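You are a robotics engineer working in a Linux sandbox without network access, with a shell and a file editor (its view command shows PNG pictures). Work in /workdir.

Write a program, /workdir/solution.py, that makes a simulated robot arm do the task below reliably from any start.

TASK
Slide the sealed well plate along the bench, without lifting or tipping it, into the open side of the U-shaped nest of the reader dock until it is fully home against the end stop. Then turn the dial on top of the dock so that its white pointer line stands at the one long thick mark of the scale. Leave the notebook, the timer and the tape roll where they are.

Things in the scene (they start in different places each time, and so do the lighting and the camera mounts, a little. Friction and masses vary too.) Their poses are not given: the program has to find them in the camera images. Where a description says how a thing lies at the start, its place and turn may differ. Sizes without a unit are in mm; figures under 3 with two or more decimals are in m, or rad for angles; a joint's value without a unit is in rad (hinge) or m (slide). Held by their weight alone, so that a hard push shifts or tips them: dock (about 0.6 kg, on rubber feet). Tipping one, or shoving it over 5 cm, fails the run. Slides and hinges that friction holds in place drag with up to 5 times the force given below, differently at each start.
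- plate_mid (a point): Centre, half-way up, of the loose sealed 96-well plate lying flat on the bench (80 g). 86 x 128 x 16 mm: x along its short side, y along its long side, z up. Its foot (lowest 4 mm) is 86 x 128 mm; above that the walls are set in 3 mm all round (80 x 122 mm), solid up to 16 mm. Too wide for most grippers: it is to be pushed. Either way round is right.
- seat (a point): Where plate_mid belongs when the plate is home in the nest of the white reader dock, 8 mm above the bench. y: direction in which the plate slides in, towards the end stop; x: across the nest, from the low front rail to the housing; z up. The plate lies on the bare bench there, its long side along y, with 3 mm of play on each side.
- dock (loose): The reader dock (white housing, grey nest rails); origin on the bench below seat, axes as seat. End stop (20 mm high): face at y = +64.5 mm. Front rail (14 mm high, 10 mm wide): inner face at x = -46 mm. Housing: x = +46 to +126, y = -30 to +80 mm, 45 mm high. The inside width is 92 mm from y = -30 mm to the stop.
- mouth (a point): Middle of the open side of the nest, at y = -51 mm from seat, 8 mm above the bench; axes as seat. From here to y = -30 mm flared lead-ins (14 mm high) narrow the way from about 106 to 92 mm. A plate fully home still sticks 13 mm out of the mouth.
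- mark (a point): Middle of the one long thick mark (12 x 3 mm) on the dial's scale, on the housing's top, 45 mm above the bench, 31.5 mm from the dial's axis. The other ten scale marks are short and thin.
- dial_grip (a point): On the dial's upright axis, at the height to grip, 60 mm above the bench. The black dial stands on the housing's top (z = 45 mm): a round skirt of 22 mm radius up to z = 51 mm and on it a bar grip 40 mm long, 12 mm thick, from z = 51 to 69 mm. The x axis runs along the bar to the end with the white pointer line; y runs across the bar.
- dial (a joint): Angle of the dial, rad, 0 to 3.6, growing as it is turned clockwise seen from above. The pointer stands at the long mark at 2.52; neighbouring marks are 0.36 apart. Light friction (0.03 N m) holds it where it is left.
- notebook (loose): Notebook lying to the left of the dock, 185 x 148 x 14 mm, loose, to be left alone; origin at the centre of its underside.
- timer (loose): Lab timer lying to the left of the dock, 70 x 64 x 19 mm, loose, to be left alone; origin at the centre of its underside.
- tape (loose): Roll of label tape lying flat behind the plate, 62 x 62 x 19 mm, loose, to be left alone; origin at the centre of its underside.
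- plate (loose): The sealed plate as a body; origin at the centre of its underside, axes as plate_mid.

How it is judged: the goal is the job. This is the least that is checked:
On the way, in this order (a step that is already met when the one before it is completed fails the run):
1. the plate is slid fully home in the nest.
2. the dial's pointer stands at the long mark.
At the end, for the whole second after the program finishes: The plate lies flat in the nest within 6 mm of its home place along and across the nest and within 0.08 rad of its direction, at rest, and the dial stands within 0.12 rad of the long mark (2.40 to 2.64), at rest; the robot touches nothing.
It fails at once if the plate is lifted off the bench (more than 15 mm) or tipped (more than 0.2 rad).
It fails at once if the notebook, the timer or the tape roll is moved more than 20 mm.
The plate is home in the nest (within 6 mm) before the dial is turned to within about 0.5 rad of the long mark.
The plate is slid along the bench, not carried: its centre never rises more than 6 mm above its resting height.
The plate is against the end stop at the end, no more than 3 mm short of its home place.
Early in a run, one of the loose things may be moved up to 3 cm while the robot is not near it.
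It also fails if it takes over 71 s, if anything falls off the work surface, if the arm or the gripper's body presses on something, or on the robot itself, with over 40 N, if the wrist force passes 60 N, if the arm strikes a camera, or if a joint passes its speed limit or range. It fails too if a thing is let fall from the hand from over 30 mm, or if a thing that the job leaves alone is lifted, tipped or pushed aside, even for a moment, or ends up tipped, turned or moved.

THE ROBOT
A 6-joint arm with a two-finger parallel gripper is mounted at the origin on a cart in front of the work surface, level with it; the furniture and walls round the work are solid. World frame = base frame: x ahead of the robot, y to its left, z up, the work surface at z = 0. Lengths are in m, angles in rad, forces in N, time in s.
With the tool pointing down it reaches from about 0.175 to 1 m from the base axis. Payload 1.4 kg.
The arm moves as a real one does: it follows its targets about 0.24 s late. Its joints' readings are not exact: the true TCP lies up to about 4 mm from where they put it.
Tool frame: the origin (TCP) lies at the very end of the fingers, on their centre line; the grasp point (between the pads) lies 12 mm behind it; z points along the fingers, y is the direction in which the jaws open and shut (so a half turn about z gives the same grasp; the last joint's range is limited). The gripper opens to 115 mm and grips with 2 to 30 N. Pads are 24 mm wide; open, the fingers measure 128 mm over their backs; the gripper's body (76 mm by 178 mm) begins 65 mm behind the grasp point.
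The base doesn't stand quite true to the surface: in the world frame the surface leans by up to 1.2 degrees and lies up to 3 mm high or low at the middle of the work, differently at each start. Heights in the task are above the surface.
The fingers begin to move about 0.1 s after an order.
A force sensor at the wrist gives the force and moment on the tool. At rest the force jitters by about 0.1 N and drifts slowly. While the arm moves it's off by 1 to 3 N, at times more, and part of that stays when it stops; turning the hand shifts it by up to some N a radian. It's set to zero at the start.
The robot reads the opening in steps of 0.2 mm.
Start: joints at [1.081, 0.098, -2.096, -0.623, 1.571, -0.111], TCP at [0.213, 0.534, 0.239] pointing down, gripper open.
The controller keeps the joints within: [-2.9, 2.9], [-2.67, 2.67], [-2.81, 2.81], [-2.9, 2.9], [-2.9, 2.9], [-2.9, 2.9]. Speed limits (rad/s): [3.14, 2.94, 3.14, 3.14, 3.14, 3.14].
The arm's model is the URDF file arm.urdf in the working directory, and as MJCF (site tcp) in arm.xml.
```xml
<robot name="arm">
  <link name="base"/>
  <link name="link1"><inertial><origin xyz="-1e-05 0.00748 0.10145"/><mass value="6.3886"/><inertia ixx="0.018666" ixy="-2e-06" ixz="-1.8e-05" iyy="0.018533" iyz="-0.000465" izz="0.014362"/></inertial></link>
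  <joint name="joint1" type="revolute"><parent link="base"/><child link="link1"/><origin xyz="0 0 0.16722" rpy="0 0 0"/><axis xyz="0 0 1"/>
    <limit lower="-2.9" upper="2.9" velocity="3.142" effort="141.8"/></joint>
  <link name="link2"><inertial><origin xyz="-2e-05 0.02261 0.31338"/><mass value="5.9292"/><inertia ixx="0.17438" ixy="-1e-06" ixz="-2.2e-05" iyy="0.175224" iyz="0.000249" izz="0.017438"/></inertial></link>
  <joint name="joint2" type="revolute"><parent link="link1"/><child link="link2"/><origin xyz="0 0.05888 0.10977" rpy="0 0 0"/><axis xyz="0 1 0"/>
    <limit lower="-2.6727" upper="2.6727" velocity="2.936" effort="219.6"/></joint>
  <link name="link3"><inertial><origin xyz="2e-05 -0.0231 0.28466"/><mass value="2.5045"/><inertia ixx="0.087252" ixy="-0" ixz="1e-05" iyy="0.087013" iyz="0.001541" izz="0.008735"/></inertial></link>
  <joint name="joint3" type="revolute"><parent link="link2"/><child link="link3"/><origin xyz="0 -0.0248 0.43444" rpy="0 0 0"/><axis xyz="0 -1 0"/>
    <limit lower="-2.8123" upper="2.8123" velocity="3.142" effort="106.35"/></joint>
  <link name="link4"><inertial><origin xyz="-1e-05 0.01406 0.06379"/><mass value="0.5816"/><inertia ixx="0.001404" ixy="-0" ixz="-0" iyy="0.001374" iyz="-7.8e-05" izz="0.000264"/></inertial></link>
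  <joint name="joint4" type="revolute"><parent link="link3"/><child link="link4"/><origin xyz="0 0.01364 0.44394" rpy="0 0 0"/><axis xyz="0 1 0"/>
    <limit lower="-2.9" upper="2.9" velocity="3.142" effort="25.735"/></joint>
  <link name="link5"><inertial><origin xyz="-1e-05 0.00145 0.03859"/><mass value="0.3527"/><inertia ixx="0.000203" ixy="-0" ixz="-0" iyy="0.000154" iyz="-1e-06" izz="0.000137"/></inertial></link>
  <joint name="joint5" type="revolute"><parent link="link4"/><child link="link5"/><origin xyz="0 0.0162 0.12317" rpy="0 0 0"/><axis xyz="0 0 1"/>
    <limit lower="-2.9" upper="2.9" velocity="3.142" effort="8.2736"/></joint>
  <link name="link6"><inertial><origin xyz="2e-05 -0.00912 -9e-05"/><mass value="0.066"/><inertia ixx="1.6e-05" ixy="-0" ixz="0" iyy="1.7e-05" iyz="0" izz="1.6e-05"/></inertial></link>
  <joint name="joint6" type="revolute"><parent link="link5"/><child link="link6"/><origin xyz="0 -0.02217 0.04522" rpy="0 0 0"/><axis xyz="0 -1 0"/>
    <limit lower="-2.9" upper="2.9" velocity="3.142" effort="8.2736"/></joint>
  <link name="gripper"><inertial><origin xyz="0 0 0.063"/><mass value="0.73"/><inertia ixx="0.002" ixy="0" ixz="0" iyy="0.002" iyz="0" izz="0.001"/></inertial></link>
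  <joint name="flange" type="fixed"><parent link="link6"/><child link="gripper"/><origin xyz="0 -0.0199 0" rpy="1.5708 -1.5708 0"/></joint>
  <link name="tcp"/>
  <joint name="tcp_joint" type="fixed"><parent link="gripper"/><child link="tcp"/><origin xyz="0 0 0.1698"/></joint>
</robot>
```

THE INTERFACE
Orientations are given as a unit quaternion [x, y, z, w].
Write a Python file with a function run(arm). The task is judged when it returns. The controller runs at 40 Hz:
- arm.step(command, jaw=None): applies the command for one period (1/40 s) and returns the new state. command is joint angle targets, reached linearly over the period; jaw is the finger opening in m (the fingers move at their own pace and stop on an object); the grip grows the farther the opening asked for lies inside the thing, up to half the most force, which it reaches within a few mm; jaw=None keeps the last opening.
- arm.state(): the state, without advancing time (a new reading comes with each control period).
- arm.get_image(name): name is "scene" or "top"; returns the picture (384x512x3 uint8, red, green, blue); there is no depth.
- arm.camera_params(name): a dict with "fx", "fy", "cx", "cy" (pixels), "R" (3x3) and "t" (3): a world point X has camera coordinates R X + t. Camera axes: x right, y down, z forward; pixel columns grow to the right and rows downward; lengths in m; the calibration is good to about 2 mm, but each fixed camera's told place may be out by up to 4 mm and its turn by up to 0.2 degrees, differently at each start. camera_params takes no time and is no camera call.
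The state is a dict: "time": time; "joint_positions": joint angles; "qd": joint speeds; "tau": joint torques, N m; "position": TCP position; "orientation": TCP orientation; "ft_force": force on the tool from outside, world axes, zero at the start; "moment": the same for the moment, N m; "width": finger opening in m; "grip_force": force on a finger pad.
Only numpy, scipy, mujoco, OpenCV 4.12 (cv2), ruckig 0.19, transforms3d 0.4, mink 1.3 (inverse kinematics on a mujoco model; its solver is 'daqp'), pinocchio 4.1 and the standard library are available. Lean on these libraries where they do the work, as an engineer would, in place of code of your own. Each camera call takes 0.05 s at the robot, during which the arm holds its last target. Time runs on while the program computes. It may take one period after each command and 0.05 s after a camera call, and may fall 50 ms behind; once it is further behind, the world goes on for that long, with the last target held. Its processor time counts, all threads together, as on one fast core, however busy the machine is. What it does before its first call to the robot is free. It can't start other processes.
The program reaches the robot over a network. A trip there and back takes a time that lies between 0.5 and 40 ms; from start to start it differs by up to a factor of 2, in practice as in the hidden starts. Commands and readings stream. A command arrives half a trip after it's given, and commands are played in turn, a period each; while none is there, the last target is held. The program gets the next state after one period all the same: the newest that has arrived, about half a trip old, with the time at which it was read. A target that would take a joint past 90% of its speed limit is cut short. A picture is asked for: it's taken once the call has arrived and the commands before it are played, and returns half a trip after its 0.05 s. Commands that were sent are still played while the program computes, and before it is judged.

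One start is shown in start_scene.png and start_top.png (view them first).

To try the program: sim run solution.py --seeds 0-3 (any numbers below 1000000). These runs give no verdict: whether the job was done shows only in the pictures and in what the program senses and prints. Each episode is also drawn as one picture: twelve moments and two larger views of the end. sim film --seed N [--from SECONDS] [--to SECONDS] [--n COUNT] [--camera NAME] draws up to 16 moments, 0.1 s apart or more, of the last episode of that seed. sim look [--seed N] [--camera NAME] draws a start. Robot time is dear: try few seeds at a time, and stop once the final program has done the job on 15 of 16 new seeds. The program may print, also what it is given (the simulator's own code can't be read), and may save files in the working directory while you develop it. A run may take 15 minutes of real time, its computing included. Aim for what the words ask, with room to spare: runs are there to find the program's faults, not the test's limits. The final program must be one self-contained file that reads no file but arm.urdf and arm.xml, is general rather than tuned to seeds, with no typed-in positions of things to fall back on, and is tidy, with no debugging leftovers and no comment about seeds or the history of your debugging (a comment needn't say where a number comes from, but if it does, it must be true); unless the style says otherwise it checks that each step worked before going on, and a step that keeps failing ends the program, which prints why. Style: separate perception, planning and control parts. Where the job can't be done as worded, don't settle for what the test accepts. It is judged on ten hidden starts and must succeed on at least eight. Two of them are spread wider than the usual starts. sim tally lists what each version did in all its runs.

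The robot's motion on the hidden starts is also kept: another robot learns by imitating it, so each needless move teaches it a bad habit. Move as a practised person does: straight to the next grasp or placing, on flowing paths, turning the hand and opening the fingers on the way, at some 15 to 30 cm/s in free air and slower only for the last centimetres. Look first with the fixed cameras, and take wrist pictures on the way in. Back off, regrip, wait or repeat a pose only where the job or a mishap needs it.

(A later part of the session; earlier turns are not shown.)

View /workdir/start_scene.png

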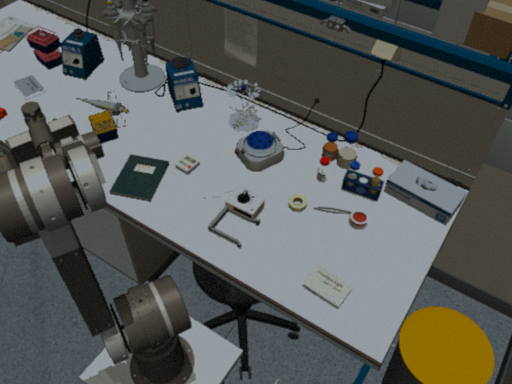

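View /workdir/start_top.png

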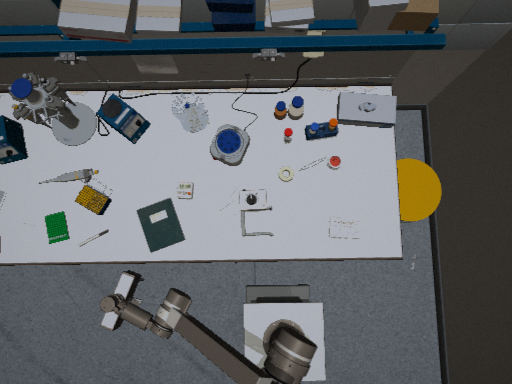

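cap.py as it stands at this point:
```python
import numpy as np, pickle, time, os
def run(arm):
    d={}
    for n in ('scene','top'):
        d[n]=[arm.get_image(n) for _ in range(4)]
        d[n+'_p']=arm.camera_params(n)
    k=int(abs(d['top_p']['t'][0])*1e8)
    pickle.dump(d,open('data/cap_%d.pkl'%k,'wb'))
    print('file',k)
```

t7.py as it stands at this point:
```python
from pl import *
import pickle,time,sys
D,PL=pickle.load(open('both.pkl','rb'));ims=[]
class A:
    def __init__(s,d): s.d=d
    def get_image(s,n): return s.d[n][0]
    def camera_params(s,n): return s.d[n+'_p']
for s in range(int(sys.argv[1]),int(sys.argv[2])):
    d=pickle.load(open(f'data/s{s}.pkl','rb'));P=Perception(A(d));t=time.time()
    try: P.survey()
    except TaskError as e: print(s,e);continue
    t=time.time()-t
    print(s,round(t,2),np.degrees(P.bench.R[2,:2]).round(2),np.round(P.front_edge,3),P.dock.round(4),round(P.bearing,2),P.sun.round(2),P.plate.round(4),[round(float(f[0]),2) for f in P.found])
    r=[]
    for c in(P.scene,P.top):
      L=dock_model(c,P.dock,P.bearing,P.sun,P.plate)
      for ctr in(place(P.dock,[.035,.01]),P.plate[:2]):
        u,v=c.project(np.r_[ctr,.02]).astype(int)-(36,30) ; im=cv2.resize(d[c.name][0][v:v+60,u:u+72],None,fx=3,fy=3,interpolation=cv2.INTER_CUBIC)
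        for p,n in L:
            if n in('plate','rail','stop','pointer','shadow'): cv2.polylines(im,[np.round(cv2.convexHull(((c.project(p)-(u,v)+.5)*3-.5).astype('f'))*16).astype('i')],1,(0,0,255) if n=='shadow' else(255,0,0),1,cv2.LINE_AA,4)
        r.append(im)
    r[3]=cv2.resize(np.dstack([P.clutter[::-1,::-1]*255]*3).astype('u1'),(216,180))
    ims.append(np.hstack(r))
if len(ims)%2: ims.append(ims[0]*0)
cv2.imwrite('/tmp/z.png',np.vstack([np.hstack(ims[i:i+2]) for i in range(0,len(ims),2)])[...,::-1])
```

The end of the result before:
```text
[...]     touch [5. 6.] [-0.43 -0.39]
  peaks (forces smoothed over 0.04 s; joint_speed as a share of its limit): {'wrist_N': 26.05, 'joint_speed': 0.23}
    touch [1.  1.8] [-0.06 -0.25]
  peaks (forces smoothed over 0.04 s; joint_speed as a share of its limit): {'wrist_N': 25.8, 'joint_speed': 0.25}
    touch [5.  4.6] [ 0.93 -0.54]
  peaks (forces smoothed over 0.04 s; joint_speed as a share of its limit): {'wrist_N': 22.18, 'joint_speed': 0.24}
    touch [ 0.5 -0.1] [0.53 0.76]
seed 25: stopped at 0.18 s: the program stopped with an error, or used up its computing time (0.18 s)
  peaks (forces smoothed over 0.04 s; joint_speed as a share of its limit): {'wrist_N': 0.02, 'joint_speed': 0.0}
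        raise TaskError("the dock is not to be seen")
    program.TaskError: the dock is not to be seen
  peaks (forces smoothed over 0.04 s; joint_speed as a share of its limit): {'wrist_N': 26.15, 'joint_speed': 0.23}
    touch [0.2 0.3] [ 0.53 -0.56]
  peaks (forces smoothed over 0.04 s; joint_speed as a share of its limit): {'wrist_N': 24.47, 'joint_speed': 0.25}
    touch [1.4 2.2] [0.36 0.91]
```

```bash
cd /workdir; sed -i 's/range(4)/range(1)/' cap.py; sim run cap.py --seeds 20-59 > log.txt; python - <<'E'
import re,os
t=open('log.txt').read()
for s,k in re.findall(r'seed (\d+):.*?file (\d+)',t,re.S): os.rename(f'data/cap_{k}.pkl',f'data/s{s}.pkl')
E
cat > t7.py <<'E'
from pl import *
import pickle,time,sys
ims=[]
class A:
    def __init__(s,d): s.d=d
    def get_image(s,n): return s.d[n][0]
    def camera_params(s,n): return s.d[n+'_p']
for s in range(int(sys.argv[1]),int(sys.argv[2])):
    d=pickle.load(open(f'data/s{s}.pkl','rb'));t=time.time();r=[]
    try:
        P=Perception(A(d));t=time.time()-t;pl=PushPlanner(P.grid,P.clutter,P.front_edge);o=pl._solve;L=[]
        def f(a,b): r=o(a,b);L.append((b,round(float(r[0]),1)));return r
        pl._solve=f;R=pl.plan(P.plate,P.dock)
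        print(s,round(t,1),np.degrees(P.bench.R[2,:2]).round(1),np.round(P.front_edge,3),P.dock.round(2),round(P.bearing,2),P.sun.round(1),P.plate.round(2),[p.face for p in R],L)
    except TaskError as e: print(s,e);P=None
    for n,(u,v,w) in(('scene',(185,160,180)),('top',(190,150,180))):
        im=cv2.resize(d[n][0][v:v+w*3//4,u:u+w],None,fx=1.75,fy=1.75,interpolation=cv2.INTER_CUBIC)
        if P:
          c=getattr(P,n)
          for p,k in dock_model(c,P.dock,P.bearing,P.sun,P.plate):
            if k in('plate','rail','stop','pointer'): cv2.polylines(im,[np.round(cv2.convexHull(((c.project(p)-(u,v)+.5)*1.75-.5).astype('f'))*16).astype('i')],1,(255,0,0),1,cv2.LINE_AA,4)
        cv2.putText(im,str(s),(3,15),0,.6,(0,255,255),2);r.append(im)
    ims.append(np.hstack(r))
while len(ims)%3: ims.append(ims[0]*0)
cv2.imwrite(sys.argv[3],np.vstack([np.hstack(ims[i:i+3]) for i in range(0,len(ims),3)])[...,::-1])
E
export OMP_NUM_THREADS=1; python t7.py 20 41 /tmp/z.png >a.txt & python t7.py 41 60 /tmp/z2.png >b.txt; wait; cat a.txt b.txt
```

View /tmp/z.png

View /tmp/z2.png

```text
20 1.3 [ 0.5 -0.6] 0.322 [ 0.42  0.1  -0.01] 0.13 [0.3 0.9] [ 0.46 -0.13  0.28] [0] [((0,), 0.0)]
21 1.2 [-0.4 -0.4] 0.327 [ 0.54  0.16 -0.18] -0.13 [-0.1  0.3] [ 0.56 -0.13 -0.51] [1, 0] [((0,), 4.6), ((1, 0), 0.0)]
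22 1.2 [-0.  -0.3] 0.323 [0.56 0.16 0.04] 0.61 [ 0.  -0.1] [ 0.49 -0.04  0.43] [-1, 0] [((0,), 15.0), ((-1, 0), 0.0)]
23 1.3 [ 0.8 -0.5] 0.326 [ 0.47  0.06 -0.16] 0.14 [-0.3 -1.2] [ 0.61 -0.2  -0.21] [1, 0] [((0,), 11.4), ((1, 0), 0.0)]
24 1.3 [0.5 0.8] 0.32 [ 0.5   0.12 -0.  ] -0.03 [-0.2  0.1] [ 0.57 -0.11 -0.46] [1, 0] [((0,), 11.0), ((1, 0), 0.0)]
25 the dock is not to be seen
26 1.2 [ 0.5 -0.6] 0.32 [0.54 0.06 0.08] 0.18 [ 0.1 -0.1] [ 0.46 -0.11 -0.38] [-1, 0] [((0,), 8.6), ((-1, 0), 0.0)]
27 1.2 [0.4 0.9] 0.326 [ 0.48  0.13 -0.08] 0.3 [0.1 0.2] [ 0.46 -0.05  0.19] [-1, 0] [((0,), 2.9), ((1, 0), 1.1), ((-1, 0), 0.0)]
28 1.2 [0.7 0.5] 0.324 [ 0.46  0.17 -0.19] 0.18 [-0.2  0.2] [ 0.54 -0.19  0.26] [0] [((0,), 0.0)]
29 1.2 [-0.5 -0.5] 0.321 [ 0.43  0.08 -0.09] 0.64 [0.  0.1] [ 0.6  -0.2   0.09] [1, 0] [((0,), 7.6), ((1, 0), 0.0)]
30 1.3 [ 0.2 -0.2] 0.32 [0.5  0.08 0.02] 0.22 [0.  0.6] [ 0.5  -0.21 -0.53] [1, 0] [((0,), 1.2), ((1, 0), 0.0), ((-1, 0), 0.0)]
31 1.2 [1.2 0.1] 0.329 [ 0.51 -0.01 -0.02] -0.12 [-0.2  0.2] [ 0.55 -0.31 -0.25] [1, 0] [((0,), 2.0), ((1, 0), 0.0), ((-1, 0), 0.0)]
32 1.3 [ 0.7 -0.1] 0.324 [ 0.52  0.04 -0.08] -0.04 [-0.   0.2] [ 0.45 -0.16 -0.07] [-1, 0] [((0,), 5.7), ((1, 0), 3.6), ((-1, 0), 0.0)]
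33 1.3 [-1.1  0. ] 0.323 [ 0.47  0.15 -0.11] 0.48 [0.1 0.5] [ 0.47 -0.25  0.06] [0] [((0,), 0.0)]
34 1.2 [ 0.5 -0.1] 0.321 [0.51 0.05 0.05] 0.15 [-0.1  0.1] [ 0.57 -0.26  0.36] [0] [((0,), 0.0)]
35 1.2 [-0.3  0.4] 0.321 [0.41 0.18 0.17] -0.0 [ 0.1 -0.2] [ 0.59 -0.12  0.39] [0] [((0,), 0.1)]
36 1.3 [-1.2  0.4] 0.318 [ 0.45  0.15 -0.04] 0.43 [-0.1 -0.1] [ 0.51 -0.19  0.05] [0] [((0,), 0.0)]
37 1.2 [-0.1 -0.9] 0.327 [0.48 0.11 0.08] 0.45 [ 0.  -0.2] [ 0.59 -0.27 -0.52] [1, 0] [((0,), 2.2), ((1, 0), 0.0)]
38 1.2 [ 0.9 -0.7] 0.327 [0.47 0.18 0.05] 0.3 [ 0.  -0.2] [ 0.57 -0.18 -0.02] [0] [((0,), 0.0)]
39 1.2 [0.4 0.8] 0.326 [ 0.5   0.16 -0.08] -0.09 [ 0.2 -0.1] [ 0.59 -0.14 -0.38] [1, 0] [((0,), 7.1), ((1, 0), 0.0)]
40 1.2 [-0.5 -0.5] 0.318 [ 0.54  0.1  -0.18] 0.24 [0.1 0.4] [ 0.52 -0.16 -0.33] [0] [((0,), 0.0)]
41 1.2 [-0.2 -0.7] 0.32 [0.56 0.12 0.13] 0.3 [-0.  -0.1] [ 0.47 -0.1  -0.01] [-1, 0] [((0,), 17.3), ((-1, 0), 0.0)]
42 1.2 [0.3 0.3] 0.324 [0.46 0.17 0.07] 0.51 [-0.3  0. ] [ 0.41 -0.13 -0.1 ] [0] [((0,), 0.0)]
43 1.2 [-0.2  0.1] 0.323 [0.44 0.06 0.13] 0.27 [0.2 0. ] [ 0.42 -0.29 -0.28] [0] [((0,), 0.0)]
44 1.3 [ 0.  -0.8] 0.329 [0.57 0.07 0.18] 0.08 [-0.6  0.3] [ 0.61 -0.19 -0.06] [0] [((0,), 0.0)]
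45 1.4 [ 0.2 -0.3] 0.329 [0.43 0.05 0.11] 0.26 [-0.8 -0.5] [ 0.5  -0.18 -0.19] [1, 0] [((0,), 8.1), ((1, 0), 0.0), ((-1, 0), 1.7)]
46 1.2 [-0.2 -0.5] 0.327 [ 0.6  -0.02  0.05] 0.04 [-0.   0.1] [ 0.56 -0.18  0.02] [-1, 0] [((0,), 8.7), ((1, 0), 8.5), ((-1, 0), 0.0)]
47 1.2 [ 0.1 -0.6] 0.327 [ 0.52  0.26 -0.17] 0.31 [-0. -0.] [ 0.61 -0.18  0.2 ] [0] [((0,), 0.0)]
48 1.2 [ 0.6 -0.9] 0.325 [0.42 0.16 0.07] -0.03 [-0.3  0. ] [ 0.49 -0.03 -0.03] [1, 0] [((0,), 9.0), ((1, 0), 0.0)]
49 1.3 [0.2 0.4] 0.325 [0.53 0.04 0.04] 0.23 [ 0.1 -0. ] [ 0.55 -0.14  0.65] [-1, 0] [((0,), 8.5), ((1, 0), 0.6), ((-1, 0), 0.3)]
50 1.2 [-1.   0.3] 0.317 [0.46 0.19 0.18] 0.35 [ 0.  -0.4] [ 0.45 -0.1   0.13] [0] [((0,), 0.0)]
51 1.2 [ 0.9 -0.9] 0.322 [ 0.56  0.08 -0.12] 0.31 [ 0.2 -0.1] [ 0.46 -0.21  0.03] [-1, 0] [((0,), 1.0), ((-1, 0), 0.0)]
52 1.4 [-0.8  0.5] 0.325 [ 0.48  0.26 -0.19] 0.45 [ 0.1 -1.2] [ 0.58 -0.2   1.15] [0] [((0,), 0.7), ((0,), 19.2)]
53 1.2 [-1.2  0. ] 0.324 [0.49 0.27 0.17] -0.15 [-0.1  0.1] [ 0.49 -0.06  0.63] [-1, 0] [((0,), 3.1), ((1, 0), 0.0), ((-1, 0), 0.0)]
54 1.3 [-1.  1.] 0.328 [0.43 0.03 0.02] -0.02 [-0.  -0.1] [ 0.6  -0.24 -0.59] [2, 1, 0] [((0,), 11.5), ((1, 0), 1.5), ((1, -1, 0), 1.5), ((-1, 1, 0), 2.3), ((2, 1, 0), 0.0), ((2, -1, 0), 7.0)]
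55 1.2 [ 0.6 -1. ] 0.318 [ 0.5   0.16 -0.12] 0.48 [-0.2  0.1] [ 0.44 -0.19  0.37] [0] [((0,), 0.0)]
56 1.3 [ 0.5 -0.7] 0.325 [0.51 0.1  0.08] 0.11 [-0.5  0.3] [ 0.42 -0.32  0.04] [2, 1, 0] [((0,), 2.3), ((-1, 0), 2.6), ((1, -1, 0), 6.4), ((-1, 1, 0), 3.1), ((2, 1, 0), 1.7), ((2, -1, 0), 2.4)]
57 1.2 [0.5 0.5] 0.327 [ 0.59  0.03 -0.07] 0.33 [ 0.1 -0.1] [ 0.45 -0.12  0.53] [-1, 0] [((0,), 267.8), ((-1, 0), 0.0)]
58 1.2 [-1.2  1.1] 0.326 [ 0.42  0.11 -0.12] 0.15 [0.  0.2] [ 0.44 -0.24 -0.5 ] [0] [((0,), 0.9)]
59 1.2 [ 0.4 -0.9] 0.319 [ 0.44  0.17 -0.06] 0.52 [ 0.  -0.1] [ 0.6  -0.15  0.84] [0] [((0,), 0.0)]
```

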